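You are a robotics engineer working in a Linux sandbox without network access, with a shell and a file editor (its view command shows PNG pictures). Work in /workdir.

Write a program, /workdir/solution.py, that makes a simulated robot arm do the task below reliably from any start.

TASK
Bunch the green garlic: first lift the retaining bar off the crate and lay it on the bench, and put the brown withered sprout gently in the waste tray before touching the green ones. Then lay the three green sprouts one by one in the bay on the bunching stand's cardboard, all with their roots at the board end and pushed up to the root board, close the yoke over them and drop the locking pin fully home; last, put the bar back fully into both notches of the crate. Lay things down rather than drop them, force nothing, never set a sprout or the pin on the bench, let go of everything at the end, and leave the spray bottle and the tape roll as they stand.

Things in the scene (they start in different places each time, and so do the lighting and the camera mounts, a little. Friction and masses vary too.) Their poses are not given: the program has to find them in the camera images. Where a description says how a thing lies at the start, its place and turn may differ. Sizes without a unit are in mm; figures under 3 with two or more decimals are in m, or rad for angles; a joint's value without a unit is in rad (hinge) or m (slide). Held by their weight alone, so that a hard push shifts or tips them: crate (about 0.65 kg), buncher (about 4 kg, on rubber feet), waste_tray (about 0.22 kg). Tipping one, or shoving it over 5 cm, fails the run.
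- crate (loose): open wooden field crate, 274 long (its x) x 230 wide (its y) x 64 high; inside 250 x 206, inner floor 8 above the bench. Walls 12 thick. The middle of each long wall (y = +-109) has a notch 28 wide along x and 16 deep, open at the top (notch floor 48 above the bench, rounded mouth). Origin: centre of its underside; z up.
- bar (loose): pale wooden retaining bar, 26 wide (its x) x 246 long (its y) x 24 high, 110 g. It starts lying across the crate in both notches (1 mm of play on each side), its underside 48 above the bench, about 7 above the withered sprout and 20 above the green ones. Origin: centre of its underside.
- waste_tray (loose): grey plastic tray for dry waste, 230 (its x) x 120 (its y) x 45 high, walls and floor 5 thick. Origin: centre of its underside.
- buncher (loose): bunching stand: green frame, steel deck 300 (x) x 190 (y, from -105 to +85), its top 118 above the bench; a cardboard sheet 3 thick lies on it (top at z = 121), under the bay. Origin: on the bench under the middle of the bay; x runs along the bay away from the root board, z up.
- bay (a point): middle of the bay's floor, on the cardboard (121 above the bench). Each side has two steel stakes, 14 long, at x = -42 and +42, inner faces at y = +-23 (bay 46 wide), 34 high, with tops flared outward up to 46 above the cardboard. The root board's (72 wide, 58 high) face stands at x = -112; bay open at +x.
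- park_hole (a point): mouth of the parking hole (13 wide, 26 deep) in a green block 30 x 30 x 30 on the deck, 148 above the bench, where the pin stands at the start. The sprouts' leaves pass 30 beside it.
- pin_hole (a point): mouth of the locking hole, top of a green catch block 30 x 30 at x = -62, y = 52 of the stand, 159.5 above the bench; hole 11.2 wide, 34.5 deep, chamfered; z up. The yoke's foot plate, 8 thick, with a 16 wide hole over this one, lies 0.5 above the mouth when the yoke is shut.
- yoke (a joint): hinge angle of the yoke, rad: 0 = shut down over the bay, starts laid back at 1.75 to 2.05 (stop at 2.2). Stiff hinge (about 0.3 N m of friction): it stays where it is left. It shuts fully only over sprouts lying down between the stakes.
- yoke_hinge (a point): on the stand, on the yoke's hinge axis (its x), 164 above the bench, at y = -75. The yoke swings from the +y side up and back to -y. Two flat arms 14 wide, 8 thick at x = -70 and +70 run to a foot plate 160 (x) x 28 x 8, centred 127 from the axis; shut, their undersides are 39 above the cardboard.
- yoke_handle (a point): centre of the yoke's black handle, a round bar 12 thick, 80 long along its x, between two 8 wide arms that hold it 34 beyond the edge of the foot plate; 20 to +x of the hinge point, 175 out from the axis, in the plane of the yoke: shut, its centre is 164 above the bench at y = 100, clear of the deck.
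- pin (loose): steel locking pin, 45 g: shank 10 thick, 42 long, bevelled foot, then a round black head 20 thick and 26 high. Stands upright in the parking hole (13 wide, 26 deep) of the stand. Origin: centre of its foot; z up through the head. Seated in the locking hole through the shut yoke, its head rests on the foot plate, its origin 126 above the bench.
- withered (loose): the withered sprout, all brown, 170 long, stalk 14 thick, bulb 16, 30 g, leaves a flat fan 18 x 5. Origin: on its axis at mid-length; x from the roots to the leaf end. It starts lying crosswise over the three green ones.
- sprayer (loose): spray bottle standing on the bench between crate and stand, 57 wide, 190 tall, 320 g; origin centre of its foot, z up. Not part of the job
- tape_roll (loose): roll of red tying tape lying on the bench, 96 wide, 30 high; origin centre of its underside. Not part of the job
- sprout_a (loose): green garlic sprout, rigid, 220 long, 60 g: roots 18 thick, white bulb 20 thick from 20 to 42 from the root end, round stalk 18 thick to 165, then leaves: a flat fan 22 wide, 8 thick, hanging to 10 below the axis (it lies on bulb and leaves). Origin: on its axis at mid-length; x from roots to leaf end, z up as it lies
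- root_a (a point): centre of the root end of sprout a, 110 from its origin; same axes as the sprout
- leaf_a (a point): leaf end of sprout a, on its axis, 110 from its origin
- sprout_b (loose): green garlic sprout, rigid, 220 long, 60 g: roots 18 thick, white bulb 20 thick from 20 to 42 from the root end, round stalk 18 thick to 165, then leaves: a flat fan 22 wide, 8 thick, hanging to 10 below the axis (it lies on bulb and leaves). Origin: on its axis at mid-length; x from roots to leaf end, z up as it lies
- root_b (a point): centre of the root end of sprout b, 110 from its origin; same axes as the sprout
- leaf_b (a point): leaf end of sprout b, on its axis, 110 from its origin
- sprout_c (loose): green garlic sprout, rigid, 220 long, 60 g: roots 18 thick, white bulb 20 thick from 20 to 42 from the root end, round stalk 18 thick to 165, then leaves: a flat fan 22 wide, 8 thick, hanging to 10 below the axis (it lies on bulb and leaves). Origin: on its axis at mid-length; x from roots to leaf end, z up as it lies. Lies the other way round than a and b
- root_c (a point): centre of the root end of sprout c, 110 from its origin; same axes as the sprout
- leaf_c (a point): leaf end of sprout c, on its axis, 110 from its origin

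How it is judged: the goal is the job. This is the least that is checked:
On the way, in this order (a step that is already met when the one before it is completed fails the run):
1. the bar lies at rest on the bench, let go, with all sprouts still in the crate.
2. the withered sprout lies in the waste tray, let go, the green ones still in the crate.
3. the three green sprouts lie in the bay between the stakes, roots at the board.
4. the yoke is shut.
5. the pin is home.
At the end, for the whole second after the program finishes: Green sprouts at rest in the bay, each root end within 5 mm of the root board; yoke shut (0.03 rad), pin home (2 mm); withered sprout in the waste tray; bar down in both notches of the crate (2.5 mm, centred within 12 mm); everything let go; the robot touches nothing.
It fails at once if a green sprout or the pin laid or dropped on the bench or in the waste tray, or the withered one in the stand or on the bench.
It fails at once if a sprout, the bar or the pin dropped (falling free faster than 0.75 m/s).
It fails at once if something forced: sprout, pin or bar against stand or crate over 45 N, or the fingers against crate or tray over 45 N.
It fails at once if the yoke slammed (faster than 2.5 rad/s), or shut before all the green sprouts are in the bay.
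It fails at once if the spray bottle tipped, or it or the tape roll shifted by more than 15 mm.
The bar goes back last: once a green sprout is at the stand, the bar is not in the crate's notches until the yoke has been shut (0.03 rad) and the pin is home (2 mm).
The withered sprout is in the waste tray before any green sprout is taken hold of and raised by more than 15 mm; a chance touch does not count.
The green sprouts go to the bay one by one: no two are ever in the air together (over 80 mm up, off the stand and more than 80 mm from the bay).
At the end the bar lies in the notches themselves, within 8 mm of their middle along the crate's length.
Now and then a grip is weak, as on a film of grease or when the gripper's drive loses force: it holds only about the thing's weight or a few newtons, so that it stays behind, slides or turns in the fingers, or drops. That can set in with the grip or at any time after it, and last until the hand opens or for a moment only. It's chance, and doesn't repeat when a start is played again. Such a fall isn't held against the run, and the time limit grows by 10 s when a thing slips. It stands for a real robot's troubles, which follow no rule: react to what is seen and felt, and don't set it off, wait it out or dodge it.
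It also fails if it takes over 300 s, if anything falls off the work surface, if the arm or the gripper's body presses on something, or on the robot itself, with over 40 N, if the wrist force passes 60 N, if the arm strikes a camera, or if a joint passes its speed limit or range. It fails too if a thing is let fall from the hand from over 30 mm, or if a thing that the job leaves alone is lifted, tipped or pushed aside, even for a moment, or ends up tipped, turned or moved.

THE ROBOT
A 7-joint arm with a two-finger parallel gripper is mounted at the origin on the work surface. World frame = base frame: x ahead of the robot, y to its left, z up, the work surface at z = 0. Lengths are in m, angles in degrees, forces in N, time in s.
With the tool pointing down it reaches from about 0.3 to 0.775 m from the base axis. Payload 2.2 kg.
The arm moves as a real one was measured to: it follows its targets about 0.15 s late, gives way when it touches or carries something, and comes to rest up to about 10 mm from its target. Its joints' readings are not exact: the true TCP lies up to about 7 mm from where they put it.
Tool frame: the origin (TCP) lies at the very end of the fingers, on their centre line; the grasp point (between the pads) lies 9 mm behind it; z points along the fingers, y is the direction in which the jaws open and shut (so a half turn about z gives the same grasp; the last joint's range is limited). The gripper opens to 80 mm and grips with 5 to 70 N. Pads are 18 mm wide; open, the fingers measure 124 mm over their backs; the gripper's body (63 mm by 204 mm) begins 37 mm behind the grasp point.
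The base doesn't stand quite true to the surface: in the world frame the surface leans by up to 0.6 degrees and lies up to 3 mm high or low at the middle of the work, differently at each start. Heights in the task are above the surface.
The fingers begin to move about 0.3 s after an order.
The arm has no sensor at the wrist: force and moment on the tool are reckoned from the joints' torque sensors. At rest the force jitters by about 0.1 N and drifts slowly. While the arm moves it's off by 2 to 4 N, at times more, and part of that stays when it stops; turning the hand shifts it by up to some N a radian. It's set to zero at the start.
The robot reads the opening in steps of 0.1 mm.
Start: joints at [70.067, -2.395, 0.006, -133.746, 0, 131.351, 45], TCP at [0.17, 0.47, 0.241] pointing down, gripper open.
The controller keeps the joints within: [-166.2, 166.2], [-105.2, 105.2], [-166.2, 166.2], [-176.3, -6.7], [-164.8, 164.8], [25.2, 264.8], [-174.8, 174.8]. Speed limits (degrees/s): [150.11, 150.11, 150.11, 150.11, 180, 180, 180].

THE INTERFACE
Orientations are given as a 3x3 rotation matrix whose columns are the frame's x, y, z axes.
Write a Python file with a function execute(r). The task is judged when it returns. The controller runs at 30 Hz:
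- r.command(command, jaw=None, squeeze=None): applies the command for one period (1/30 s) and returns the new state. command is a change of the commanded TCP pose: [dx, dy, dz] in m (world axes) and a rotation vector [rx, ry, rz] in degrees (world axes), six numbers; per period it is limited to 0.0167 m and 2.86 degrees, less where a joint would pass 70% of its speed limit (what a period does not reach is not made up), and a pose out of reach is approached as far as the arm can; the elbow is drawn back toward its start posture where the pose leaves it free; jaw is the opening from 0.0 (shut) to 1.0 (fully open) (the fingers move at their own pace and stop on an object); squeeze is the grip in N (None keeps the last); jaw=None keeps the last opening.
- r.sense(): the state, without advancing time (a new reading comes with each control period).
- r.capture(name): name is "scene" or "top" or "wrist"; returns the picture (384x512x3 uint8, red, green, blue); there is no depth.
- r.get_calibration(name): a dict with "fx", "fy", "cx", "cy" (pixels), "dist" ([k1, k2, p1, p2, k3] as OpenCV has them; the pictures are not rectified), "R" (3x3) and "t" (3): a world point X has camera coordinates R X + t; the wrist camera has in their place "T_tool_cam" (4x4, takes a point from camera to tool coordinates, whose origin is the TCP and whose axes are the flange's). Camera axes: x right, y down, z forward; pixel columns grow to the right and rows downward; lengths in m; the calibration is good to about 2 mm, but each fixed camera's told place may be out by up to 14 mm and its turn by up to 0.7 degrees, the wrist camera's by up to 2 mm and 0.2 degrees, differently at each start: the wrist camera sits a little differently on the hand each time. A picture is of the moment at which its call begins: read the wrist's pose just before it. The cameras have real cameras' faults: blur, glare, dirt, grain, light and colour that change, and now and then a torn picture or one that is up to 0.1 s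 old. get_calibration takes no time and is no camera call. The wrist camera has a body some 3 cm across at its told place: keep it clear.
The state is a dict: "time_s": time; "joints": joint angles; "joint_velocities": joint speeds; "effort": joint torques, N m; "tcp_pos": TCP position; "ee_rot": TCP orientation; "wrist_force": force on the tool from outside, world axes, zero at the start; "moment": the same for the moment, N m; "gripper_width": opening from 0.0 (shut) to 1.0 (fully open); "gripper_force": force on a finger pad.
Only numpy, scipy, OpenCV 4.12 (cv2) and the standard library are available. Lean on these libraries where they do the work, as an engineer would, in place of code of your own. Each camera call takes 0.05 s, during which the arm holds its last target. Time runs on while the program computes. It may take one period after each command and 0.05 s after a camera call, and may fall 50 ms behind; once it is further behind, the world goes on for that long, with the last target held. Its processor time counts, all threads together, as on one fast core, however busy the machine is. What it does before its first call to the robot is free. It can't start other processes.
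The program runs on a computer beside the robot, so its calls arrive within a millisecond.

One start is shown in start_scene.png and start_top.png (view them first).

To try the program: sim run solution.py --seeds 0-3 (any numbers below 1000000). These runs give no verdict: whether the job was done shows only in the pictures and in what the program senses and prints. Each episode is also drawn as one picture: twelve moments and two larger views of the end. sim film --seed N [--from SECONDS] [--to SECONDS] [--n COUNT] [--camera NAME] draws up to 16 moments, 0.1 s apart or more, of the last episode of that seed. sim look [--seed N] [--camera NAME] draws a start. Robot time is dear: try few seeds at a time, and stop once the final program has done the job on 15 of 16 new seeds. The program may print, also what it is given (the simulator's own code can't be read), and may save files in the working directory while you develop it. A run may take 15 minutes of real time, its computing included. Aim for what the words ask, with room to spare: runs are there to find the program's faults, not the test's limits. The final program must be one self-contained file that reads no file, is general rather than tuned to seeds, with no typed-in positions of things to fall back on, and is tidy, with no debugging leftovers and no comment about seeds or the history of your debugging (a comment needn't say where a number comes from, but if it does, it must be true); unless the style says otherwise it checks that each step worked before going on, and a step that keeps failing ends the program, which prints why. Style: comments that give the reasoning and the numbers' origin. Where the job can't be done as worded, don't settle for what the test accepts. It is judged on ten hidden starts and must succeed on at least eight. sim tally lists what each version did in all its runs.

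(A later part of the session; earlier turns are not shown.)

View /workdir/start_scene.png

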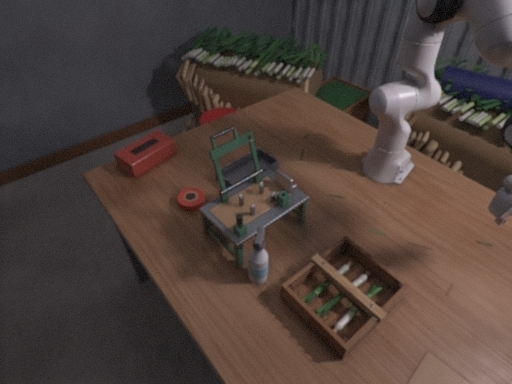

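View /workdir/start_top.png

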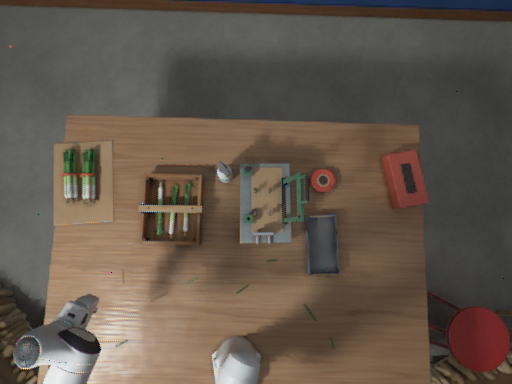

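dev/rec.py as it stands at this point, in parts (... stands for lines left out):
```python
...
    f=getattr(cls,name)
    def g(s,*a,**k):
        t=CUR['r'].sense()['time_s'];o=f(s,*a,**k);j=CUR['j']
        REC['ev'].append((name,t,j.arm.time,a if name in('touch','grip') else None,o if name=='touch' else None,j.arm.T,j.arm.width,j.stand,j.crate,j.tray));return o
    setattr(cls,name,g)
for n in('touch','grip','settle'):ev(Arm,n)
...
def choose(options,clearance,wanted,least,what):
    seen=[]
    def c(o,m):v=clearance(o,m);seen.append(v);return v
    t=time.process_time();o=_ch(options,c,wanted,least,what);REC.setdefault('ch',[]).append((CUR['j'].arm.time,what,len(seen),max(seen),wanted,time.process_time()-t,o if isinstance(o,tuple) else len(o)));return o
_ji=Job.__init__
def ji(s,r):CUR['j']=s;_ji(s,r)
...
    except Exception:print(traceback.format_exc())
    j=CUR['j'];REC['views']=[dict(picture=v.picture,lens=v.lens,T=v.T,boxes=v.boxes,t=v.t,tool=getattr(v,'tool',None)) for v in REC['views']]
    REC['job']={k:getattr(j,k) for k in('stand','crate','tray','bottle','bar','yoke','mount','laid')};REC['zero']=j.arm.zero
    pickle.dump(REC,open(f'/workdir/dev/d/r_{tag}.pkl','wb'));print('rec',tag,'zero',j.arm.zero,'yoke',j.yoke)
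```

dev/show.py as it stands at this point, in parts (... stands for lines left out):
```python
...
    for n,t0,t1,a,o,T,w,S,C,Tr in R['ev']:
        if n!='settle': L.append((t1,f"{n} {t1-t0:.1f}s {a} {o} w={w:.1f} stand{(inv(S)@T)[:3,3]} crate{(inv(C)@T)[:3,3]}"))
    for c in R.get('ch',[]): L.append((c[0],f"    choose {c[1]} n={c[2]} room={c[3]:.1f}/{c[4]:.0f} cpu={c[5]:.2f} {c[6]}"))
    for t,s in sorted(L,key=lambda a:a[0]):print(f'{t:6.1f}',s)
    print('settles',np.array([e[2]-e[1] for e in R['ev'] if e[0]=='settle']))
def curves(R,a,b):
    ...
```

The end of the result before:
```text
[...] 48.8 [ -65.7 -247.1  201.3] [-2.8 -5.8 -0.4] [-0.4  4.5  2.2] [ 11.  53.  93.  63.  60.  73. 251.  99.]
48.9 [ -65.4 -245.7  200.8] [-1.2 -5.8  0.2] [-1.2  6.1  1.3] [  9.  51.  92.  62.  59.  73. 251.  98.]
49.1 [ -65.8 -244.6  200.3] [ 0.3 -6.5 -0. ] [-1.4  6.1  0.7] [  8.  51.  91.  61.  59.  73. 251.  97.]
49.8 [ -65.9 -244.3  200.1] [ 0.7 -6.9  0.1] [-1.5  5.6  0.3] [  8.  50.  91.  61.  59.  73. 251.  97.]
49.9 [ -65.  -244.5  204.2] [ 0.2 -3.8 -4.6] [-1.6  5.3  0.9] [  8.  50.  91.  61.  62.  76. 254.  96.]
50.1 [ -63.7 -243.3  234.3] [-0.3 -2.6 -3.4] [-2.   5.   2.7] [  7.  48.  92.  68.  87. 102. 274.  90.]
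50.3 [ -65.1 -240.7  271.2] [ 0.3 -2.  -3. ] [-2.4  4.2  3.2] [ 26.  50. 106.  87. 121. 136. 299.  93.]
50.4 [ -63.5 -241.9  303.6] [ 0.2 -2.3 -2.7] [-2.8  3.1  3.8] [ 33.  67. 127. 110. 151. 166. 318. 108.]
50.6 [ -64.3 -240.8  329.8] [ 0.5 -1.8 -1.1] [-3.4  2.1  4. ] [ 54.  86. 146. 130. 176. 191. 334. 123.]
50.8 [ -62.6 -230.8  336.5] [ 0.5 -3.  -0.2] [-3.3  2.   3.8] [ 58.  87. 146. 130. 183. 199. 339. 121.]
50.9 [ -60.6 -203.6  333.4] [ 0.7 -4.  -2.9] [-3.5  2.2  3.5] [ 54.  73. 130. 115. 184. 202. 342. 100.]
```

```bash
cd /workdir; python3 - <<'E'
exec(open('dev/ed.py').read())
# shapes
rep('''"""Measured: the white runs from x = -90 to -36, the pale green to 0, the green to 61."""
    s = Shape(4).rod((-66, 0, 0), (58, 0, 0), 9).rod((-82, 0, 0), (-68, 0, 0), 10)
    s.solid((-110, -82), (-6, 6), (-6, 6)).solid((58, 110), (-11, 11), (-10, -2))
    s.spacing = 1.2
    for x in (-36, 0):''','''"""Measured: the white runs from x = -92 to -38.4, the pale green to -2.4, the green to 58."""
    s = Shape(4).rod((-68, 0, 0), (56, 0, 0), 9).rod((-84, 0, 0), (-70, 0, 0), 10)
    s.solid((-110, -84), (-6, 6), (-6, 6)).solid((56, 110), (-11, 11), (-10, -2))
    s.spacing = 1.2
    for x in (-38.4, -2.4):''')
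rep("patch(range(-84, -39, 7), (-4, 4), 4), patch(range(6, 97, 10), (-4, 4), 4)","patch(range(-86, -41, 7), (-4, 4), 4), patch(range(4, 95, 10), (-4, 4), 4)")
rep("BAR = Shape(5).block((-13, 13), (-123, 123), (0, 24))\n","BAR = Shape(5).block((-13, 13), (-123, 123), (0, 24))\nBAR.ring((0, -85, 24.3), 5).ring((0, 85, 24.3), 5)  # its two nail heads, measured\n")
rep("    def edge_field(self, blur):",'''    def strike_out(self, boxes):
        """Wipe things that are already known from the colour maps."""
        for B, half in boxes:
            corners = self.project(apply(B, CORNERS * (half + 3))).astype(np.int32)
            for colour in (self.grey, self.green, self.pale):
                cv2.fillConvexPoly(colour, cv2.convexHull(corners), 0)

    def edge_field(self, blur):''')
rep("CORNERS = np.array(list(product((-1, 1), repeat=3)))\n","")
rep("X, Y, Z = np.eye(3)\n","X, Y, Z = np.eye(3)\nCORNERS = np.array(list(product((-1, 1), repeat=3)))\n")
between("    def strike_out(T, xs, ys, zs):","    deck = ","")
rep("range(-100, 101, 25), view.grey.copy()","range(-100, 101, 25), view.grey")
rep("""    strike_out(stand, (-155, 155), (-110, 90), (112, 165))
    strike_out(crate, (-137, 137), (-115, 115), (64,))
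""","""    view.strike_out(Shape().solid((-152, 152), (-107, 87), (112, 165)).placed(stand).boxes)
    view.strike_out(Shape().solid((-137, 137), (-115, 115), (60, 64)).placed(crate).boxes)
""")
rep("    strike_out(tray, (-125, 125), (-70, 70), (0, 45))\n","    view.strike_out(Shape().solid((-122, 122), (-67, 67), (0, 45)).placed(tray).boxes)\n")
rep("def tray_tints(grey):","def tray_tints(view):")
rep("return [(grey, patch(along, (-45, 0, 45), 32), 0.6), (grey, outside, -0.4)]","return [(view.grey, patch(along, (-45, 0, 45), 32), 0.6), (view.grey, outside, -0.4)]\n\n\ndef bottle_tints(view):\n    return [(view.grey, patch(range(-32, 15, 8), (-5, 5), 188), 0.3)]\n\n\ndef bar_tints(view):\n    return [(view.pale, patch((-7, 7), range(-115, 116, 23), 24), 0.5),\n            (view.pale, patch((-24, 24), range(-115, 116, 23), 24), -0.4)]")
rep("tray_tints(grey), 0.35","tray_tints(view), 0.35")
# room
rep("""    def __init__(self, boxes, camera):
        self.camera = (7, (pose(camera), np.zeros(3)), 20)
""","""    def __init__(self, boxes, camera, forearm=0):
        self.parts = [(link, box, radius + forearm * (link == 4)) for link, box, radius in ARM_PARTS]
        self.parts.append((7, (pose(camera), np.zeros(3)), 20))
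""")
rep("parts = ARM_PARTS + [self.camera] + [","parts = self.parts + [")
rep("[:len(parts) - len(extra)]","[:len(self.parts)]")
rep('"""Obstacles, and how near the arm comes to them."""','"""Obstacles, and how near the arm comes to them; forearm: extra margin round that link."""')
rep("""        if abs(self.width - size) > 3.5:
            raise Retry(f"the fingers closed to {self.width:.1f} mm instead of {size}")
""","""        if abs(self.width - size) > 4.5:
            raise Retry(f"the fingers closed to {self.width:.1f} mm instead of {size}")
        if self.pad_force < squeeze / 2:
            raise Retry(f"the fingers press with only {self.pad_force:.1f} N")
""")
i=s.index("# ------------------------------------------------------------------------------------------\n# The job")
head,old=s[:i],s[i:]
survey=old[old.index("    # ---- the survey"):old.index("    # ---- the bar")]
survey=survey.replace("""range(-6, 7, 2),
                              lambda v: tray_tints(v.grey))""","range(-6, 7, 2), tray_tints)").replace("""
                                lambda v: [(v.grey, patch(range(-32, 15, 8), (-5, 5), 188), 0.3)])"""," bottle_tints)")
open('dev/survey.txt','w').write(survey);open('dev/head.txt','w').write(head)
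E
cat > dev/job.py <<'E'
# ------------------------------------------------------------------------------------------
# The job
# ------------------------------------------------------------------------------------------

GOOD = 0.2  # fit quality from which a thing counts as seen; true fits give 0.35 to 0.8
LOCAL = (4, 4, 2, 0.25, 0.25, 0.6)  # slack when a thing that has been found is seen again
# How far behind the fingertips a sprout's axis is held. Any deeper, and the hand's body meets
# the crate's walls, or a fingertip the floor or the sprout's neighbour in the bay.
DEPTH = 5.5
AT_BOARD = -2  # x, on the stand, of a sprout whose root end is at the board
# Where along a green sprout to grip it, best first: the fingers must fit between the stakes.
OFFSETS = (-2, -11, 7, -20)


class Job:
    def __init__(self, robot):
        self.robot, self.arm = robot, Arm(robot)
        self.lens = robot.get_calibration("wrist")
        told = np.array(self.lens["T_tool_cam"])
        self.mount = pose(1000 * told[:3, 3], told[:3, :3])
        self.top = self.stand = self.crate = self.tray = self.bottle = None
        self.bar = None  # None while it is in the hand or lost
        self.yoke = 110.0  # its angle; the middle of the starting range until it has been seen
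        self.pin = PARKED  # on the stand; None while it is in the hand or lost
        self.laid = []  # poses, on the stand, of the sprouts in the bay
        self.load = None  # (shape, pose in tool axes) of the thing in the hand
        self.left_at = None  # where the thing in work last left the hand
        self.way_out = []  # the poses by which the hand came into a narrow place

    # ---- looking

    def picture(self, camera):
        """The median of three pictures, which drops a torn or late one and some noise."""
        a, b, c = (self.robot.capture(camera) for _ in range(3))
        return np.maximum(np.minimum(a, b), np.minimum(np.maximum(a, b), c))

    def look(self, within=1.5, patience=0.9):
        self.arm.settle(within, patience)
        before, picture = self.arm.joints, self.picture("wrist")
        self.arm.read(self.robot.sense())
        view = View(picture, self.lens, np.eye(4))
        view.joints, view.opening = (before + self.arm.joints) / 2, self.arm.width
        return self.aim(view)

    def aim(self, view):
        """Give a wrist view its pose, by the present calibration."""
        view.tool = frames(view.joints + self.arm.zero)[7]
        view.T, view.boxes = view.tool @ self.mount, fingers(view.opening).placed(view.tool).boxes
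        return view

    def look_from(self, frame, x, y, z, yaw=0.0):
        self.travel(self.lookout(frame, x, y, z, yaw))
        return self.look()

    def yoke_pose(self, angle=None):
        return self.stand @ HINGE @ spin((self.yoke if angle is None else angle) * X)

    def boxes(self, but=(), padding=None):
        """The boxes of everything that stands about, some of them grown by a padding."""
        things = [("stand", STAND, self.stand), ("yoke", YOKE, self.yoke_pose()),
                  ("crate", CRATE, self.crate), ("tray", TRAY, self.tray), ("bar", BAR, self.bar),
                  ("bottle", BOTTLE + BOTTLE_BODY, self.bottle),
                  ("pin", PIN, None if self.pin is None else self.stand @ self.pin)]
        things += [("sprouts", SPROUT, self.stand @ T) for T in self.laid]
        return [(B, half + (padding or {}).get(name, 0)) for name, shape, T in things
                if T is not None and name not in but for B, half in shape.placed(T).boxes]

    def held_boxes(self):
        return [] if self.load is None else self.load[0].placed(self.load[1]).boxes

    def in_the_way(self, view, *but):
        return self.boxes(but) + [(view.tool @ B, half) for B, half in self.held_boxes()]

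    def see_stand(self, view):
        """Fit the stand afresh: what is measured close by shares the arm's errors there."""
        shape, parts = STAND, ["stand"]
        if self.yoke == 0:
            shape, parts = STAND + YOKE.placed(HINGE), ["stand", "yoke"]
        others = self.in_the_way(view, *parts)
        found = fit([view], shape, self.stand, LOCAL, (7, 5, 3, 2, 2), others)
        if found.quality < 1.5 * GOOD:
            start = search(view, shape, self.stand, (15, 15), 1.5, range(-4, 5), others=others)[0][1]
            found = fit([view], shape, start, LOCAL, others=others)
        if found.quality < GOOD:
            raise Retry("the stand is not where it was")
        self.stand = found.T

    def see_crate(self, view):
        others = self.in_the_way(view, "crate")
        nearby = search(view, CRATE, self.crate, (15, 15), 1.5, range(-4, 5), others=others)[0][1]
        found = best_fit([view], CRATE, (self.crate, nearby), LOCAL, others=others)
        if found.quality < 0.75 * GOOD:  # wood on wood: the faintest edges of all
            raise Retry("the crate is not where it was")
        self.crate = found.T

    def see_yoke(self, views, angles):
        found = best_fit(views, YOKE, [self.yoke_pose(a) for a in angles], (0.5, 0.5, 0.5, 2, 0, 0),
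                         reaches=(6, 4, 2), others=STAND.placed(self.stand).boxes)
        if found.quality < GOOD:
            raise Retry("the yoke cannot be made out")
        self.yoke = turn_of((inv(self.stand) @ found.T)[:3, :3])[0]

    def see_load(self, view):
        """Measure how far the thing in the hand has slid or turned; returns the turn."""
        shape, held = self.load
        pivot = at(z=-DEPTH)

        def turned(angle):
            return view.tool @ pivot @ spin(angle * Y) @ inv(pivot) @ held

        slack = (2, 0.5, 2, 0, 6, 0.5)
        found = fit([view], shape, turned(0), slack, (8, 5, 3, 2))
        if found.quality < 0.5:
            other = best_fit([view], shape, map(turned, range(-80, 81, 10)), slack, reaches=(8, 5, 3, 2))
            if other.quality > found.quality + 0.15:
                found = other
        now = inv(view.tool) @ found.T
        angle = gap(now, held)[4]
        if abs(angle) < 7:  # within the measuring error, and put right by laying it down
            return 0.0
        self.load = shape, now
        return angle

    def find_fallen(self, name, shape, tints, heights, known=()):
        """Find a long thing that fell from the hand, lying anyhow at about one of the heights.

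        One view gives its place for an assumed height. A second, from the side, tells which
        height and slope are right. `known`: boxes of things that look like it.
        """
        where = at(*self.left_at[:2, 3])
        views = [self.look_from(where, 50, y, 380) for y in (90, 10)]
        view, others, along = views[-1], self.boxes(["bar", "sprouts"]), Y if shape is BAR else X
        view.strike_out([*known, *YOKE.placed(self.yoke_pose()).boxes])
        yaws = range(0, 180 if shape is BAR else 360, 6)
        rough = [search(view, shape, shifted(where, z * Z), (170, 170), 3, yaws, tints(view))[0] for z in heights]
        starts = []
        for _, T in sorted(rough, key=lambda found: -found[0])[:2]:
            rays = [(p - view.eye) / (p - view.eye)[2] for p in apply(T, (-70 * along, 70 * along))]
            for rise, slope in product((-20, 0, 20), (0, -12, 12, -25, 25, -42, 42)):
                a, b = (view.eye + ray * (T[2, 3] + rise + side * slope - view.eye[2])
                        for ray, side in zip(rays, (-1, 1)))
                tip = np.degrees(np.arcsin(unit(b - a)[2])) * np.cross(along, Z)
                yaw = np.degrees(np.arctan2(*(b - a)[1::-1])) - 90 * along[1]
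                starts.append(at(*(a + b) / 2, yaw) @ spin(tip))
        slack = (6, 6, 10, *(6 * (1 - along)))
        found = best_fit(views, shape, starts, slack, reaches=(5, 3), others=others)
        found = fit(views, shape, found.T, slack, others=others)
        if found.quality < 1.25 * GOOD:
            raise Retry(f"the {name} is not to be found")
        return found.T

    # ---- moving about

    def room(self, *but, also=(), forearm=0):
        """The obstacles; the bottle and the yoke, which the least touch moves, get a margin."""
        return Room(self.boxes(but, {"bottle": 7, "yoke": 4}) + list(also), self.mount[:3, 3], forearm)

    def lookout(self, frame, x, y, z, yaw=0.0):
        """A pose to look from; far out, the hand leans towards the base to get there."""
        T = frame @ hand(x, y, z, yaw)
        outward = unit(T[:3, 3] * [1, 1, 0])
        T = shifted(T, outward * max(0, 300 - norm(T[:2, 3])))
        for lean in range(0, 36, 5):
            leant = moved(T, np.r_[0, 0, 0, lean * np.cross(outward, Z)])
            if posture(shifted(leant, 20 * unit(T[:3, 3]))) is not None:
                return leant
        raise Failed("a place to look from is out of reach")

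    def travel(self, *goals):
        """Go through the goals, on each leg straight if that is clear and else over the top.

        On long swings the controller tips the elbow by up to 15 degrees, which moves the
        forearm by some 25; and at full speed the tool strays up to 10 from its path.
        """
        room = self.room(forearm=25)
        extra = fingers(max(self.arm.width, self.arm.opening)).boxes + self.held_boxes()
        path = [self.arm.goal]
        for goal in goals:
            a, b = path[-1], goal
            routes = [[a, b]]
            for z in range(int(min(a[2, 3], b[2, 3])) + 30, 470, 35):
                over = [shifted(T, (z - T[2, 3]) * Z) for T in (a, b) if z > T[2, 3] + 10]
                routes.append([a, *over, b])
            if self.room().clearance(b, extra) < -3:
                raise Failed("there is no room where the arm has to go")
            wanted = min(15, room.clearance(a, extra) - 1, room.clearance(b, extra) - 1)
            path += choose(routes, lambda route, most: room.along(route, extra, min(most, wanted)),
                           wanted, min(wanted - 3, 0), "move the arm")[1:]
        self.arm.move(*path[1:])

    def enter(self, *path, speed=120):
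        """Go into a narrow place, noting the way."""
        self.way_out += [self.arm.goal, *path]
        self.arm.move(*path, speed=speed)

    def leave(self, rise):
        """Straight up, then back out along the part of the way in that lies higher."""
        self.arm.firm()
        first = shifted(self.arm.goal, rise * Z)
        path = [T for T in self.way_out[::-1] if T[2, 3] > first[2, 3] + 5]
        self.way_out = []
        self.arm.move(first, speed=90)
        if path:
            self.arm.move(*path, speed=180)

    def take(self, shape, T, size, squeeze):
        """Close on the thing at T. The jaws centre its long axis and square it up."""
        self.left_at = T
        self.arm.grip(size, squeeze)
        held = inv(self.arm.T) @ T
        axis = held[:3, 1 if shape is BAR else 2 if shape is PIN else 0]
        square = turn(np.degrees(np.cross(axis, unit(axis * [1, 0, 1]))))
        self.load = shape, pose(held[:3, 3] * [1, 0, 1], square @ held[:3, :3])

    def let_go(self, opening):
        self.left_at, self.load = self.arm.T @ self.load[1], None
        self.arm.jaws(opening)

    def attempt(self, what, step, tries=5):
        """Run a step until it has worked. Steps look for their thing anew, or go on with it in hand."""
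        trouble = False
        for _ in range(tries):
            try:
                if trouble:
                    self.back_off()
                remark = step()
                print(f"{self.arm.time:5.1f} s  done: {what} ({remark})")
                return
            except Retry as why:
                print(f"{self.arm.time:5.1f} s  trouble, trying to {what}: {why}")
                trouble = True
        self.arm.wait(0.5)
        raise Failed(f"could not {what} in {tries} tries")

    def back_off(self):
        """After trouble: give up a grip that has failed, and get clear."""
        if self.load is not None and self.arm.gripped is None:
            self.let_go(self.load_width() + 6)
        elif self.load is None and self.arm.opening == 0:
            self.arm.jaws(self.arm.width + 8)
        self.leave(20)

#SURVEY
    # ---- the bar

    def take_bar(self):
        """Grip the bar in its middle, 14 deep: well above the withered sprout under it."""
        if self.bar is None:
            self.bar = self.find_fallen("bar", BAR, bar_tints, (0, 28, 56))
        if self.bar[0, 0] < 0:
            self.bar = self.bar @ at(yaw=180)
        self.arm.opening = 46
        view = self.look_from(upright(self.bar), 0, 20, 170, 90)
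        others, expected, self.bar = self.boxes(["bar"]), self.bar, None
        start = search(view, BAR, expected, (10, 14), 1, range(-3, 4), bar_tints(view), others)[0][1]
        found = fit([view], BAR, start, (2, 2, 1, 0.4, 0.1, 1), others=others)
        if found.quality < 1.5 * GOOD:
            self.left_at = expected
            raise Retry("the bar is not where it was")
        self.bar, grasp = found.T, found.T @ hand(0, 0, 10, 90)
        if self.room("bar").clearance(grasp, fingers(46).boxes) < 0:
            grasp = self.bar_grasp_aside()
        self.arm.move(shifted(grasp, 40 * Z), speed=250)
        self.arm.move(grasp, speed=70)
        self.arm.settle()
        self.take(BAR, self.bar, 26, 35)
        self.bar = None
        self.leave(45)

    def bar_grasp_aside(self):
        """For a bar that has fallen close to something: off its middle, or leaning."""
        room = self.room("bar")
        options = [self.bar @ hand(0, along, 18, 90, pitch=pitch, depth=6)
                   for along, pitch in product((0, 25, -25, 50, -50), (0, 7, -7, 13, -13))]
        return choose(options, lambda T, _: room.clearance(T, fingers(46).boxes), 3, -2, "grip the bar")

    def bar_off(self):
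        if self.load is None:
            self.take_bar()
        room, held = self.room(), self.load[1]
        extra = fingers(46).boxes + self.held_boxes()
        spots = sorted(product(range(-290, -160, 20), range(0, 241, 30)), key=norm)

        def free(spot, _):
            T = self.crate @ at(*spot)
            if norm(T[:2, 3]) < 360:  # too near the base to work at
                return -100
            under = self.top.project(apply(T, patch((-30, 0, 30), range(-140, 141, 20), 0)))
            bare = sample(np.maximum(self.top.grey, self.top.green), under).mean() < 0.5
            return room.clearance(T @ inv(held), extra) - 20 * (not bare)

        spot = self.crate @ at(*choose(spots, free, 30, 3, "lay the bar down"))
        self.travel(shifted(spot, 90 * Z) @ inv(held))
        self.arm.move(shifted(spot, 20 * Z) @ inv(held), speed=170)
        self.arm.settle(3, 0.3)
        # Fingertips 10 above the bar's underside: 7 too far still leaves them off the bench.
        felt = self.arm.touch(-Z, 27)
        self.let_go(46)
        self.bar = self.crate @ at(*(inv(self.crate) @ self.left_at)[:2, 3], 0,
                                   yaw_of(inv(self.crate) @ self.left_at))
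        self.leave(40)
        view = self.look_from(self.bar, 0, 20, 170, 90)
        found = fit([view], BAR, self.bar, (3, 4, 1, 0.3, 0.1, 1), (7, 5, 3, 2, 2), self.boxes(["bar"]))
        if found.quality < 1.5 * GOOD:
            self.bar = None
            raise Retry("the bar is not where it was laid")
        self.bar = found.T
        return "felt and seen" if felt else "seen"

    def bar_back(self):
        if self.load is None:
            self.take_bar()
        held = self.load[1]
        self.travel(self.crate @ at(z=170) @ inv(held))
        self.see_crate(self.look())
        self.arm.move(self.crate @ at(z=82) @ inv(held), speed=150)
        self.arm.settle(0.7, 1.2)
        # The rounded mouths guide the bar; it takes some force to slide the crate into line.
        self.arm.touch(-Z, 82 - 48 + 7, force=7)
        self.let_go(46)
        self.leave(30)
        view = self.look_from(self.crate, 0, 20, 220, 90)
        self.see_crate(view)
        starts = [self.crate @ at(0, y, 48 + abs(rise)) @ spin(0.53 * rise * X)
                  for y, rise in product((0, -6, 6), (0, -8, 8))]  # one end may be up on a wall
        found = best_fit([view], BAR, starts, (2, 4, 3, 1.5, 0.1, 1), others=self.boxes())
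        ends = apply(inv(self.crate) @ found.T, [(0, -109, 0), (0, 109, 0)]) - (0, 0, 48)
        aside, centre, high = np.abs(ends[:, 0]).max(), ends[:, 1].mean(), ends[:, 2].max()
        self.bar = found.T if found.quality > 1.5 * GOOD else None
        # The notch is only 2 wider than the bar, so a bar in line with it cannot stay up.
        if self.bar is None or high > 6 or aside > 3 or abs(centre) > 8:
            raise Retry("the bar is not down in both notches")
        return f"{centre:+.1f} mm off centre, higher end {high:+.1f} mm"

    # ---- picking up sprouts

    def pick(self, shape, T, size, offsets, others=()):
        """Grip the sprout at T on its stalk, at the first of the offsets along it that has room.

        In the crate the hand's body would land on a wall. Leaning lifts it over the near one;
        for a sprout in the middle it also stands a little aside, and the jaws draw the sprout over.
        """
        room = self.room(also=others)
        level = upright(T) @ spin(-slope_of(T) * Y)
        options = product(offsets, (0, 6, -6, 9, -9, 12, -12, 16, -16), (0, 7, -7, 14, -14), (0, 14, -14))
        options = sorted(options, key=lambda o: 7 * offsets.index(o[0]) + np.abs(o[1:]) @ [1, 0.6, 2])

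        def grasp(offset, lean, aside, twist):
            return level @ hand(offset, aside, 0, twist, lean, depth=DEPTH), size + 2 * abs(aside) + 14

        def clearance(option, most):
            goal, opening = grasp(*option)
            tips = fingers(opening).placed(at(z=-5)).boxes  # the very tips may touch the floor
            least = room.clearance(goal, tips)
            return least if least < most else min(least, room.along([shifted(goal, 60 * Z), goal], tips, most))

        goal, self.arm.opening = grasp(*choose(options, clearance, 2.5, -4, "grip the sprout"))
        self.travel(shifted(goal, 60 * Z))
        self.enter(shifted(goal, 20 * Z), speed=140)
        self.arm.settle(1.0, 0.9)
        self.arm.touch(-Z, self.arm.T[2, 3] - goal[2, 3], speed=25)
        if self.arm.T[2, 3] - goal[2, 3] > DEPTH - 1:
            raise Retry("the hand was stopped short of the sprout")
        self.take(shape, T, size, 30)
        self.leave(80)

    def keep_level(self, view, back_at):
        """A sprout that has turned in the fingers is laid back in the crate, to be gripped anew.

        Its lower end is set down first. With the grip eased, the hand then goes round that end,
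        so that the sprout turns level between the pads.
        """
        if self.see_load(view) == 0:
            return
        (shape, held), yaw = self.load, yaw_of(inv(self.crate) @ self.arm.T)
        frame = self.crate @ at(*back_at, 90 * round(yaw / 90) if shape is WITHERED else 180 * round(yaw / 180))
        droop, half = np.arcsin(held[2, 0]), 85 if shape is WITHERED else 110
        side = np.sign(droop)
        reach, lean = half + side * held[0, 3], -9 * np.sign((inv(frame) @ self.crate)[1, 3] * -1) * (shape is SPROUT)
        arc = [frame @ hand(side * (half - 8 - reach * np.cos(a)), 0, reach * np.sin(a) + 6, lean=lean, depth=DEPTH)
               for a in np.linspace(abs(droop), 0, 5)]
        self.travel(shifted(arc[0], 90 * Z))
        self.arm.move(arc[0], speed=70)
        self.arm.squeeze = 6
        self.arm.move(*arc[1:], speed=60)
        self.arm.touch(-Z, 7)
        self.let_go(30)
        self.leave(60)
        raise Retry("the sprout turned in the fingers")

    # ---- the withered sprout

    def way_into_tray(self, x, y, lean, short, yaw, offset, depth=DEPTH):
        """Tool poses down to `short` above the tray's floor; higher up the hand can lean more."""
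        high = max(2.5 * lean, -28)
        steps = ((-60, -85, 120, high), (0, -40, 85, high), (0, 0, 62, high),
                 (0, 0, 27 + short, lean), (0, 0, 13 + short, lean))
        return [self.tray @ at(x + dx, y + dy, z, yaw) @ hand(offset, lean=angle, depth=depth)
                for dx, dy, z, angle in steps]

    def plan_tray(self, offsets):
        """Where in the tray to lay the sprout, how to lean, and where along it to grip.

        The yoke may hang out over the tray at the height of the wrist. Then the sprout goes to
        the tray's near end and far side, is held nearer its roots, and the hand leans away. A
        strong lean lands the hand's body on the rim while the sprout is still a little short
        of the floor, so that comes last.
        """
        room = Room(self.boxes((), {"yoke": 9, "stand": 6}), self.mount[:3, 3], forearm=3)
        sides = (0, 0, 0), (-12, 0, 0), (-12, -6, 1), (-12, -12, 4), (-9, -18, 8), (-8, -26, 13)
        options = [(x, *side, yaw, offset)
                   for x, side, yaw, offset in product((0, -13), sides, (0, 6, -6), offsets)]
        options.sort(key=lambda o: np.abs(o) @ [0.5, 0.5, 1, 6, 2, 0.6])
        return choose(options, lambda o, most: room.along(self.way_into_tray(*o)[:0:-1], fingers(22).boxes, most),
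                      0, -5, "reach into the tray")

    def see_withered(self, view, frame, span, yaws):
        others = self.boxes()
        yaws = [*yaws, *(yaw + 180 for yaw in yaws)]
        score, start = search(view, WITHERED, frame, span, 1.2, yaws, withered_tints(view), others)[0]
        found = fit([view], WITHERED, start, (2, 2, 0.5, 0, 0.5, 2), (4, 3, 2), others)
        return found.T if found.quality > 1.5 * GOOD else None

    def take_withered(self):
        try:
            offset = self.plan_tray((0, -40))[-1]
        except Failed:
            self.swing_yoke(103)  # still as far open as it may be at the start
            offset = self.plan_tray((0, -40))[-1]
        T = None
        if self.left_at is None or np.abs((inv(self.crate) @ self.left_at)[:2, 3]).max() < 140:
            view = self.look_from(self.crate, 0, 10, 170, 90)
            self.see_crate(view)
            wide = self.left_at is not None
            T = self.see_withered(view, self.crate @ at(z=34), (30 + 50 * wide, 18 + 10 * wide),
                                  range(76 - 20 * wide, 105 + 20 * wide, 2))
        if T is None and self.left_at is None:
            raise Retry("the withered sprout is not to be seen")
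        if T is None:
            T = self.find_fallen("withered sprout", WITHERED, withered_tints, (8, 40, 130))
            if self.in_tray(T):
                return
        if offset == 0 and abs(wrap(yaw_of(T) - 45)) > 90:  # either way round will do
            T = T @ at(yaw=180)
        self.pick(WITHERED, T, 14, [offset, -20])
        self.keep_level(self.look(9, 0.2), (0, 0, 34))

    def in_tray(self, T):
        return (np.abs(apply(inv(self.tray) @ T, (-80 * X, 80 * X))) < (112, 55, 30)).all()

    def withered_out(self):
        if self.load is None:
            self.take_withered()
        if self.load is not None:
            held = self.load[1]
            path = self.way_into_tray(*self.plan_tray([-held[0, 3]])[:-1], -held[0, 3], -held[2, 3])
            # It is carried round the stand's near end, over bare bench.
            way = [hand(*(345 * unit(T[:2, 3])), 215) for T in (self.arm.T, self.tray)]
            self.travel(*way, path[0])
            # The way in was checked for an upright elbow, which takes a few seconds to come back.
            for _ in range(40):
                if abs(self.arm.joints[2]) > 2:
                    self.arm.wait(0.2)
            self.keep_level(self.look(9, 0.2), (0, 0, 34))
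            self.enter(*path[1:-1], speed=100)
            self.arm.settle(2, 0.4)
            self.arm.touch(-Z, self.arm.T[2, 3] - self.tray[2, 3], force=3)
            self.let_go(22)
            self.leave(30)
        view = self.look_from(self.tray, 0, -100, 200)
        T = self.see_withered(view, self.tray @ at(z=12), (30, 48), range(-33, 34, 3))
        if T is None or not self.in_tray(T):
            raise Retry("the withered sprout is not in the tray")
        x, y = (inv(self.tray) @ T)[:2, 3]
        return f"at {x:+.0f}, {y:+.0f} mm from its middle"

    # ---- the green sprouts

    def sprouts_in_crate(self):
        """The sprouts that lie on the crate's floor, outer ones first (the middle one needs room)."""
        view = self.look_from(self.crate, 30, 20, 215)
        self.see_crate(view)
        yaws, found = [*range(-24, 25, 2), *range(156, 205, 2)], []
        for score, start in search(view, SPROUT, self.crate @ at(z=18), (24, 92), 2, yaws,
                                   sprout_tints(view), count=3 - len(self.laid)):
            seen = fit([view], SPROUT, start, (2, 2, 0.4, 0, 0.3, 2), (4, 3, 2), self.boxes())
            if score > 0.6 and seen.quality > 2 * GOOD:  # a sprout lying flat scores about 1.2
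                found.append(seen.T)
        return sorted(found, key=lambda T: -abs((inv(self.crate) @ T)[1, 3]))

    def way_into_bay(self, lean, offset, depth=DEPTH):
        """Tool poses, on the stand, that bring the next sprout to its place, 8 short of the board.

        Two lie side by side (46 wide less two stalks leaves each 14 off the middle at most) and
        the third on top. The hand comes down on the side away from the yoke, and the first
        sprout moves over only once the hand is below the yoke's foot plate.
        """
        if not self.laid:
            steps = (18, 240), (4, 178), (2, 143), (-12.5, 141), (-12.5, 131)
        elif len(self.laid) == 1:
            steps = (18, 240), (11, 178), (11.5, 147), (11.5, 135)
        else:
            y = (self.laid[0][1, 3] + self.laid[1][1, 3]) / 2
            steps = (18, 240), (y + 3, 185), (y, 158), (y, 146)
        return [hand(AT_BOARD + 8 + offset, y, z, lean=lean, depth=depth) for y, z in steps]

    def plan_bay(self, offsets):
        """The hand's lean in the bay, and its offset along the sprout.

        Leaning away from the yoke clears it, and for the second sprout lifts the inner finger
        over the first one. The bottle may stand in the way of that.
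        """
        leans = ((13, 16, 10, 7), (18, 14, 10, 6, 2), (6, 9, 12, 3))[len(self.laid)]
        options = sorted(product(leans, offsets), key=lambda o: leans.index(o[0]) + offsets.index(o[1]))
        room = self.room("sprouts")

        def clearance(option, most):
            path = [self.stand @ T for T in self.way_into_bay(*option)]
            path.append(shifted(path[-1], -9 * self.stand[:3, 0]))
            return room.along(path, fingers(24).placed(at(z=-8)).boxes, most)

        return choose(options, clearance, 2, -5, "lay a sprout in the bay")

    def next_sprout(self):
        T = None
        if self.load is None:
            T = self.take_sprout()
        if self.load is not None:
            self.lay_sprout()
            T = self.see_in_bay()
        for _ in range(3):
            if T is None or not self.in_place(T):
                break
            short = T[0, 3] - AT_BOARD
            if short < 2.5:  # 5 is allowed
                self.laid.append(T)
                return f"root {short:.1f} mm from the board, {T[1, 3]:+.0f} mm off the middle"
            self.push_home(T)
            T = self.see_in_bay()
        raise Retry("the sprout does not lie in its place")

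    def take_sprout(self):
        """Pick up the next sprout; if it has fallen right into its place, return its pose instead."""
        found = self.sprouts_in_crate()
        others = [box for T in found for box in SPROUT.placed(T).boxes]
        if len(found) == 3 - len(self.laid):
            T, others = found[0], others[len(SPROUT.boxes):]
        elif self.left_at is None:
            raise Retry("not all sprouts are to be seen in the crate")
        else:
            if abs((inv(self.stand) @ self.left_at)[1, 3]) < 60:
                T = self.see_in_bay()
                if T is not None and self.in_place(T):
                    return T
            laid = [box for T in self.laid for box in SPROUT.placed(self.stand @ T).boxes]
            T = self.find_fallen("green sprout", SPROUT, sprout_tints, (12, 50, 90, 131, 165), others + laid)
        best = self.plan_bay(OFFSETS)[1]
        self.pick(SPROUT, T, 18, sorted(OFFSETS, key=lambda offset: abs(offset - best)), others)
        self.keep_level(self.look(9, 0.2), self.free_in_crate(found))
        return None

    def free_in_crate(self, lying):
        """The outer sprouts are taken first, so there is always room on one side."""
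        ys = [(inv(self.crate) @ T)[1, 3] for T in lying[1:]]
        self.spare = max((50, -50), key=lambda y: min((abs(y - other) for other in ys), default=0))
        return 0, self.spare, 18

    def lay_sprout(self):
        held = self.load[1]
        lean, offset = self.plan_bay([-held[0, 3]])
        path = self.way_into_bay(lean, offset, -held[2, 3])
        # It is turned where it was lifted, and carried round the near side of the bottle, 45
        # above the tallest things on the way.
        bottle, here = ((inv(self.stand) @ T)[:3, 3] for T in (self.bottle, self.arm.T))
        way = [self.stand @ hand(*here[:2], 235)] if here[1] > 100 else []
        if bottle[0] < 160 and 60 < bottle[1] < here[1] - 30:
            way += [self.stand @ hand(bottle[0] - 160, bottle[1] + y, 235, lean=lean) for y in (30, -50)]
        self.travel(*way, self.stand @ path[0])
        view = self.look()
        self.keep_level(view, (0, self.spare, 18))
        self.see_stand(view)
        self.enter(*(self.stand @ T for T in path[1:-1]))
        self.arm.settle(0.9, 0.8)
        self.arm.touch(-self.stand[:3, 0], 14, force=3, speed=18)
        self.arm.firm()
        self.arm.touch(-Z, path[-2][2, 3] - path[-1][2, 3] + 7, force=3.5, speed=18)
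        self.let_go(24)
        self.leave(14)

    def see_in_bay(self):
        """Pose, on the stand, of the newest sprout if it is about where it belongs, else None."""
        view = self.look_from(self.stand, 25, 40, 300)
        self.see_stand(view)
        if len(self.laid) < 2:
            y, z, span = ((-4, 131, 11), (self.laid[0][1, 3] + 24, 131, 6))[len(self.laid)] if self.laid else (-4, 131, 11)
        else:
            y, z, span = (self.laid[0][1, 3] + self.laid[1][1, 3]) / 2, 146, 4
        others = self.boxes(["sprouts"])
        score, start = search(view, SPROUT, self.stand @ at(14, y, z), (20, span), 1, range(-5, 6),
                              sprout_tints(view), others)[0]
        found = fit([view], SPROUT, start, (2, 2, 1, 0, 1, 2), (4, 3, 2), others)
        return inv(self.stand) @ found.T if score > 0.6 and found.quality > 1.5 * GOOD else None

    def in_place(self, T):
        """Between the stakes, and the first one far enough over to leave room for the second."""
        at_stakes = apply(T, (-42 * X, 42 * X))[:, 1]
        return np.abs(at_stakes).max() < 17 and (bool(self.laid) or T[1, 3] < -7)

    def push_home(self, T):
        """Push a sprout up to the board, by its leaf end, with the back of the closed fingers."""
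        room, end = self.room("sprouts"), apply(T, (110 + 14 + 8, 0, 0))
        options = [self.stand @ hand(end[0], end[1] + y, max(end[2] - 9, 124), yaw, lean)
                   for lean, y, yaw in product((0, -8, 8), (0, -5, 5), (90, -90))]

        def path(goal):
            return [shifted(goal, 90 * Z), goal, shifted(goal, (AT_BOARD - T[0, 3] - 10) * self.stand[:3, 0])]

        goal = choose(options, lambda goal, most: room.along(path(goal), (), most), 3, -2, "push a sprout home")
        self.arm.opening = 0
        self.travel(path(goal)[0])
        self.enter(goal)
        self.arm.settle()
        self.arm.touch(-self.stand[:3, 0], T[0, 3] - AT_BOARD + 12, force=4, speed=18)
        self.arm.firm()
        self.arm.move(shifted(self.arm.goal, 6 * self.stand[:3, 0]))
        self.leave(30)
        self.arm.opening = 24

    # ---- yoke and pin

    def swing_yoke(self, end):
        """Hold the handle lightly, so that it can turn in the fingers, and walk it round its arc."""

        def on_handle(angle, above=0.0):
            handle = apply(HINGE @ spin(angle * X), (20, 175, 0))
            # The pitch brings the raised handle within reach. The lean keeps the hand's far
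            # end well above the bottle once the yoke is down.
            return self.stand @ at(z=above) @ hand(*handle, lean=-7, pitch=-10 * min(angle / 90, 1), depth=8)

        self.arm.opening = 36
        self.travel(on_handle(self.yoke, 45))
        self.see_yoke([self.look()], self.yoke + np.arange(-12, 13, 3))
        self.arm.move(on_handle(self.yoke, 20), on_handle(self.yoke), speed=100)
        self.arm.settle(1.0, 1.0)
        self.arm.grip(12, 12)
        self.arm.firm()
        start, stop = self.yoke, max(end, 4)
        steps = int(abs(stop - start) / 28 * 30) + 15  # 42 degrees/s at most; 143 is a slam
        for k in range(1, steps + 1):
            self.yoke = start + (stop - start) * ease(k / steps)
            self.arm.step(on_handle(self.yoke))
            if norm(self.arm.force) > 20:
                self.arm.restart(self.arm.T)
                raise Retry("the yoke does not follow")
        self.arm.settle(2, 0.4)
        if end == 0:  # the last 4 degrees (12 mm) go by touch
            self.arm.touch(-Z, 26, force=5)
            self.yoke = 0.1
        self.arm.jaws(22)
        self.leave(35)

    def shut_yoke(self):
        self.swing_yoke(0)
        view = self.look_from(self.stand, 40, 70, 290)
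        self.see_stand(view)
        self.see_yoke([view], range(0, 13, 2))
        if self.yoke > 1.2:  # 1.7 is allowed
            raise Retry(f"the yoke is still {self.yoke:.1f} degrees open")
        angle, self.yoke = self.yoke, 0
        return f"{angle:.1f} degrees"

    def see_pin(self, place, heights):
        """Pose, on the stand, of the pin if it stands in the hole at `place`, else None."""
        view = self.look_from(self.stand @ place, 20, 20, 115)
        self.see_stand(view)
        starts = [self.stand @ place @ at(z=z) for z in heights]
        found = best_fit([view], PIN, starts, (1.2, 1.2, 0.3 + 2 * (len(heights) > 1), 1, 1, 0),
                         reaches=(6, 4, 3, 2), others=self.boxes(["pin"]))
        return inv(self.stand) @ found.T if found.quality > 1.25 * GOOD else None

    def drop_pin(self):
        part_way = (0, 4, 8, 13, 19, 26, 33)  # up to standing on the mouth
        if self.load is None:
            self.arm.opening = 40
            places = [(PARKED, (0,)), (HOME, part_way)]
            if self.left_at is not None:
                places.sort(key=lambda p: norm((inv(self.stand @ p[0]) @ self.left_at)[:2, 3]))
            self.pin = next((T for T in (self.see_pin(*p) for p in places) if T is not None), None)
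            if self.pin is None:
                raise Retry("the pin stands in neither hole")
            if norm(gap(self.pin, HOME)[:3]) < 3:
                return "it fell home"
            head = self.stand @ hand(*apply(self.pin, (0, 0, 58)), depth=9)
            self.arm.move(shifted(head, 35 * Z), speed=150)
            self.arm.move(head, speed=70)
            self.arm.settle(0.5)
            self.take(PIN, self.stand @ self.pin, 20, 35)
            lift, self.pin = 183 - self.pin[2, 3], None  # its foot 15 over the yoke
            self.leave(lift)
        self.insert_pin()
        self.pin = self.see_pin(HOME, part_way)
        if self.pin is None or self.pin[2, 3] > HOME[2, 3] + 2.5:
            raise Retry("the pin is not home")
        return f"{self.pin[2, 3] - HOME[2, 3]:+.1f} mm"

    def insert_pin(self):
        self.arm.move(self.stand @ at(*HOME[:2, 3], 183) @ inv(self.load[1]), speed=250)
        view = self.look(0.8, 1.4)
        self.see_stand(view)
        # Side slip shows in the shank's outline; small figures are measuring error.
        held = self.load[1]
        found = best_fit([view], PIN, [view.tool @ at(z=z) @ held for z in (0, 5, 10)], (0.5, 0.5, 2, 0.3, 1.5, 0))
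        if found.quality > 1.5 * GOOD and (inv(view.tool) @ found.T)[2, 3] > held[2, 3] + 4:
            held = inv(view.tool) @ found.T
            self.load = PIN, held

        def foot():
            return (inv(self.stand) @ self.arm.T @ held)[2, 3]

        # The chamfers catch about 2 mm; if the pin stops on the block, try round about. Each
        # try starts well above the mouth, as the arm runs straight only once it is under way.
        for aside in [np.zeros(3), *circle(1.8, 0, 4), *circle(2.8, 0, 6)]:
            self.arm.firm()
            self.arm.move(self.stand @ at(*(HOME[:3, 3] + aside)[:2], 178) @ inv(held), speed=80)
            self.arm.settle(0.6, 1.0)
            self.arm.touch(-Z, 178 - 150, force=8, speed=20)
            if foot() < 155:
                break
        else:
            raise Retry("the pin does not find the hole")
        self.arm.soften(X, Y)  # from here on the hole leads
        self.arm.touch(-Z, foot() - HOME[2, 3] + 4, force=7)
        self.let_go(34)
        self.leave(35)

    def run(self):
        self.survey()
        for what, step in (("lay the bar on the bench", self.bar_off),
                           ("put the withered sprout in the tray", self.withered_out),
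                           ("lay the first green sprout in the bay", self.next_sprout),
                           ("lay the second green sprout in the bay", self.next_sprout),
                           ("lay the third green sprout in the bay", self.next_sprout),
                           ("shut the yoke", self.shut_yoke),
                           ("put the pin home", self.drop_pin),
                           ("put the bar back", self.bar_back)):
            self.left_at = None
            self.attempt(what, step)


def execute(r):
    try:
        Job(r).run()
    except (Failed, Retry) as why:
        print(f"Stopped: {why}")
E
python3 - <<'E'
open('/workdir/solution.py','w').write(open('/workdir/dev/head.txt').read()+open('/workdir/dev/job.py').read().replace('#SURVEY\n',open('/workdir/dev/survey.txt').read()))
exec(open('dev/ed.py').read())
rep("""            self.let_go(self.load_width() + 6)
        elif self.load is None and self.arm.opening == 0:
            self.arm.jaws(self.arm.width + 8)
""","""            self.let_go(26)
        elif self.load is None and self.arm.opening == 0:
            self.arm.jaws(max(self.arm.width + 6, 26))
""")
rep("        self.way_out = []  # the poses","        self.spare = 50  # y, in the crate, at which a sprout can be laid back\n        self.way_out = []  # the poses")
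rep("""        if len(self.laid) < 2:
            y, z, span = ((-4, 131, 11), (self.laid[0][1, 3] + 24, 131, 6))[len(self.laid)] if self.laid else (-4, 131, 11)
""","""        if not self.laid:
            y, z, span = -4, 131, 11
        elif len(self.laid) == 1:
            y, z, span = self.laid[0][1, 3] + 24, 131, 6
""")
save()
s=open('dev/rec.py').read()
s=s.replace("_ji=Job","""_se=search
def search(*a,**k):
    o=_se(*a,**k);REC.setdefault('se',[]).append((a[0].t,sys._getframe(1).f_code.co_name,[round(x[0],2) for x in o]));return o
_ji=Job""").replace("j.arm.T,j.arm.width,j.stand","j.arm.T,j.arm.width,j.stand").replace("print('rec',tag,'zero',j.arm.zero,'yoke',j.yoke)","print('rec',tag,'zero',j.arm.zero,'stand moved',gap(j.stand,REC['ev'][7][7]),'crate moved',gap(j.crate,REC['ev'][7][8]))")
open('dev/rec.py','w').write(s)
s=open('dev/show.py').read()
s=s.replace("    for t,s in sorted(L","    for c in R.get('se',[]): L.append((c[0],f'      search {c[1]} {c[2]}'))\n    for t,s in sorted(L").replace("o if isinstance","o if isinstance")
open('dev/show.py','w').write(s)
E
sed -i "s/else len(o)))/else len(o) if isinstance(o,list) else '')) /" dev/rec.py
time sim run dev/rec.py --seeds 3-6
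```

```text
seed 3: ran (196.59 s, 9.16 s of it while the program computed)
  peaks (forces smoothed over 0.04 s; joint_speed as a share of its limit): {'wrist_N': 14.03, 'joint_speed': 0.55}
  printed:
     33.0 s  done: lay the bar on the bench (felt and seen)
     57.3 s  done: put the withered sprout in the tray (at -11, -8 mm from its middle)
     91.7 s  done: lay the first green sprout in the bay (root -0.5 mm from the board, -10 mm off the middle)
    118.0 s  done: lay the second green sprout in the bay (root -0.7 mm from the board, +10 mm off the middle)
    148.4 s  done: lay the third green sprout in the bay (root 1.3 mm from the board, -0 mm off the middle)
    161.2 s  done: shut the yoke (-0.1 degrees)
    176.9 s  done: put the pin home (-0.7 mm)
    194.9 s  done: put the bar back (+0.5 mm off centre, higher end -1.4 mm)
    rec 62333 zero [ 0.   -0.95 -0.66 -1.61  1.07  0.75  1.31] stand moved [ 0.61  1.57  0.17  0.16 -0.24  0.12] crate moved [ 0.7   2.57  1.73 -0.08 -0.21  0.15]
seed 4: ran (158.62 s, 8.9 s of it while the program computed)
  peaks (forces smoothed over 0.04 s; joint_speed as a share of its limit): {'wrist_N': 15.77, 'joint_speed': 0.57}
  printed:
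     32.8 s  done: lay the bar on the bench (felt and seen)
     40.2 s  trouble, trying to put the withered sprout in the tray: it slipped out of the fingers
     65.7 s  done: put the withered sprout in the tray (at +2, -11 mm from its middle)
     89.9 s  done: lay the first green sprout in the bay (root 0.1 mm from the board, -14 mm off the middle)
    115.9 s  done: lay the second green sprout in the bay (root 0.2 mm from the board, +8 mm off the middle)
    136.1 s  done: lay the third green sprout in the bay (root 1.7 mm from the board, -1 mm off the middle)
    149.3 s  trouble, trying to shut the yoke: the yoke cannot be made out
    151.2 s  trouble, trying to shut the yoke: the yoke cannot be made out
    153.0 s  trouble, trying to shut the yoke: the yoke cannot be made out
    154.8 s  trouble, trying to shut the yoke: the yoke cannot be made out
    156.6 s  trouble, trying to shut the yoke: the yoke cannot be made out
    Stopped: could not shut the yoke in 5 tries
    rec 28566 zero [ 0.   -0.1  -0.72 -0.86  1.35  0.5   1.16] stand moved [-1.34  1.3   1.01  0.42 -0.   -0.08] crate moved [-0.45 -0.07  0.11 -0.02  0.04  0.07]
seed 5: ran (196.21 s, 8.57 s of it while the program computed)
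  peaks (forces smoothed over 0.04 s; joint_speed as a share of its limit): {'wrist_N': 14.53, 'joint_speed': 0.48}
  printed:
     32.3 s  done: lay the bar on the bench (felt and seen)
     61.3 s  done: put the withered sprout in the tray (at +2, -0 mm from its middle)
     85.3 s  done: lay the first green sprout in the bay (root 0.2 mm from the board, -14 mm off the middle)
    111.8 s  done: lay the second green sprout in the bay (root 0.2 mm from the board, +9 mm off the middle)
    126.7 s  trouble, trying to lay the third green sprout in the bay: the sprout turned in the fingers
    147.5 s  done: lay the third green sprout in the bay (root 1.6 mm from the board, -0 mm off the middle)
    160.7 s  done: shut the yoke (-0.1 degrees)
    176.6 s  done: put the pin home (-1.2 mm)
    194.5 s  done: put the bar back (-0.2 mm off centre, higher end -0.2 mm)
    rec 45986 zero [ 0.   -0.51 -0.64 -1.03  1.25  0.63  1.  ] stand moved [-1.49  0.95  0.47 -0.04 -0.2   0.03] crate moved [ 1.28  1.34  1.79  0.18 -0.28 -0.01]
seed 6: ran (184.27 s, 8.47 s of it while the program computed)
  peaks (forces smoothed over 0.04 s; joint_speed as a share of its limit): {'wrist_N': 14.09, 'joint_speed': 0.5}
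  printed:
     32.8 s  done: lay the bar on the bench (felt and seen)
     61.9 s  done: put the withered sprout in the tray (at -12, +1 mm from its middle)
     87.4 s  done: lay the first green sprout in the bay (root -1.0 mm from the board, -13 mm off the middle)
    109.1 s  done: lay the second green sprout in the bay (root -0.5 mm from the board, +9 mm off the middle)
    135.9 s  done: lay the third green sprout in the bay (root 2.0 mm from the board, -0 mm off the middle)
    148.4 s  done: shut the yoke (-0.1 degrees)
    164.0 s  done: put the pin home (-1.8 mm)
    182.6 s  done: put the bar back (-6.1 mm off centre, higher end -5.0 mm)
    rec 69853 zero [ 0.    0.42 -1.05 -0.3   1.54  0.29  0.99] stand moved [-0.96 -0.56  0.47  0.16 -0.05 -0.13] crate moved [-0.54 -0.9  -0.24 -0.26 -0.03  0.  ]
seed 3 drawn, picture: /workdir/pics/film_21_3.png
seed 4 drawn, picture: /workdir/pics/film_21_4.png
seed 5 drawn, picture: /workdir/pics/film_21_5.png
seed 6 drawn, picture: /workdir/pics/film_21_6.png
4 run

real	5m15.237s
user	0m0.034s
sys	0m0.018s
```

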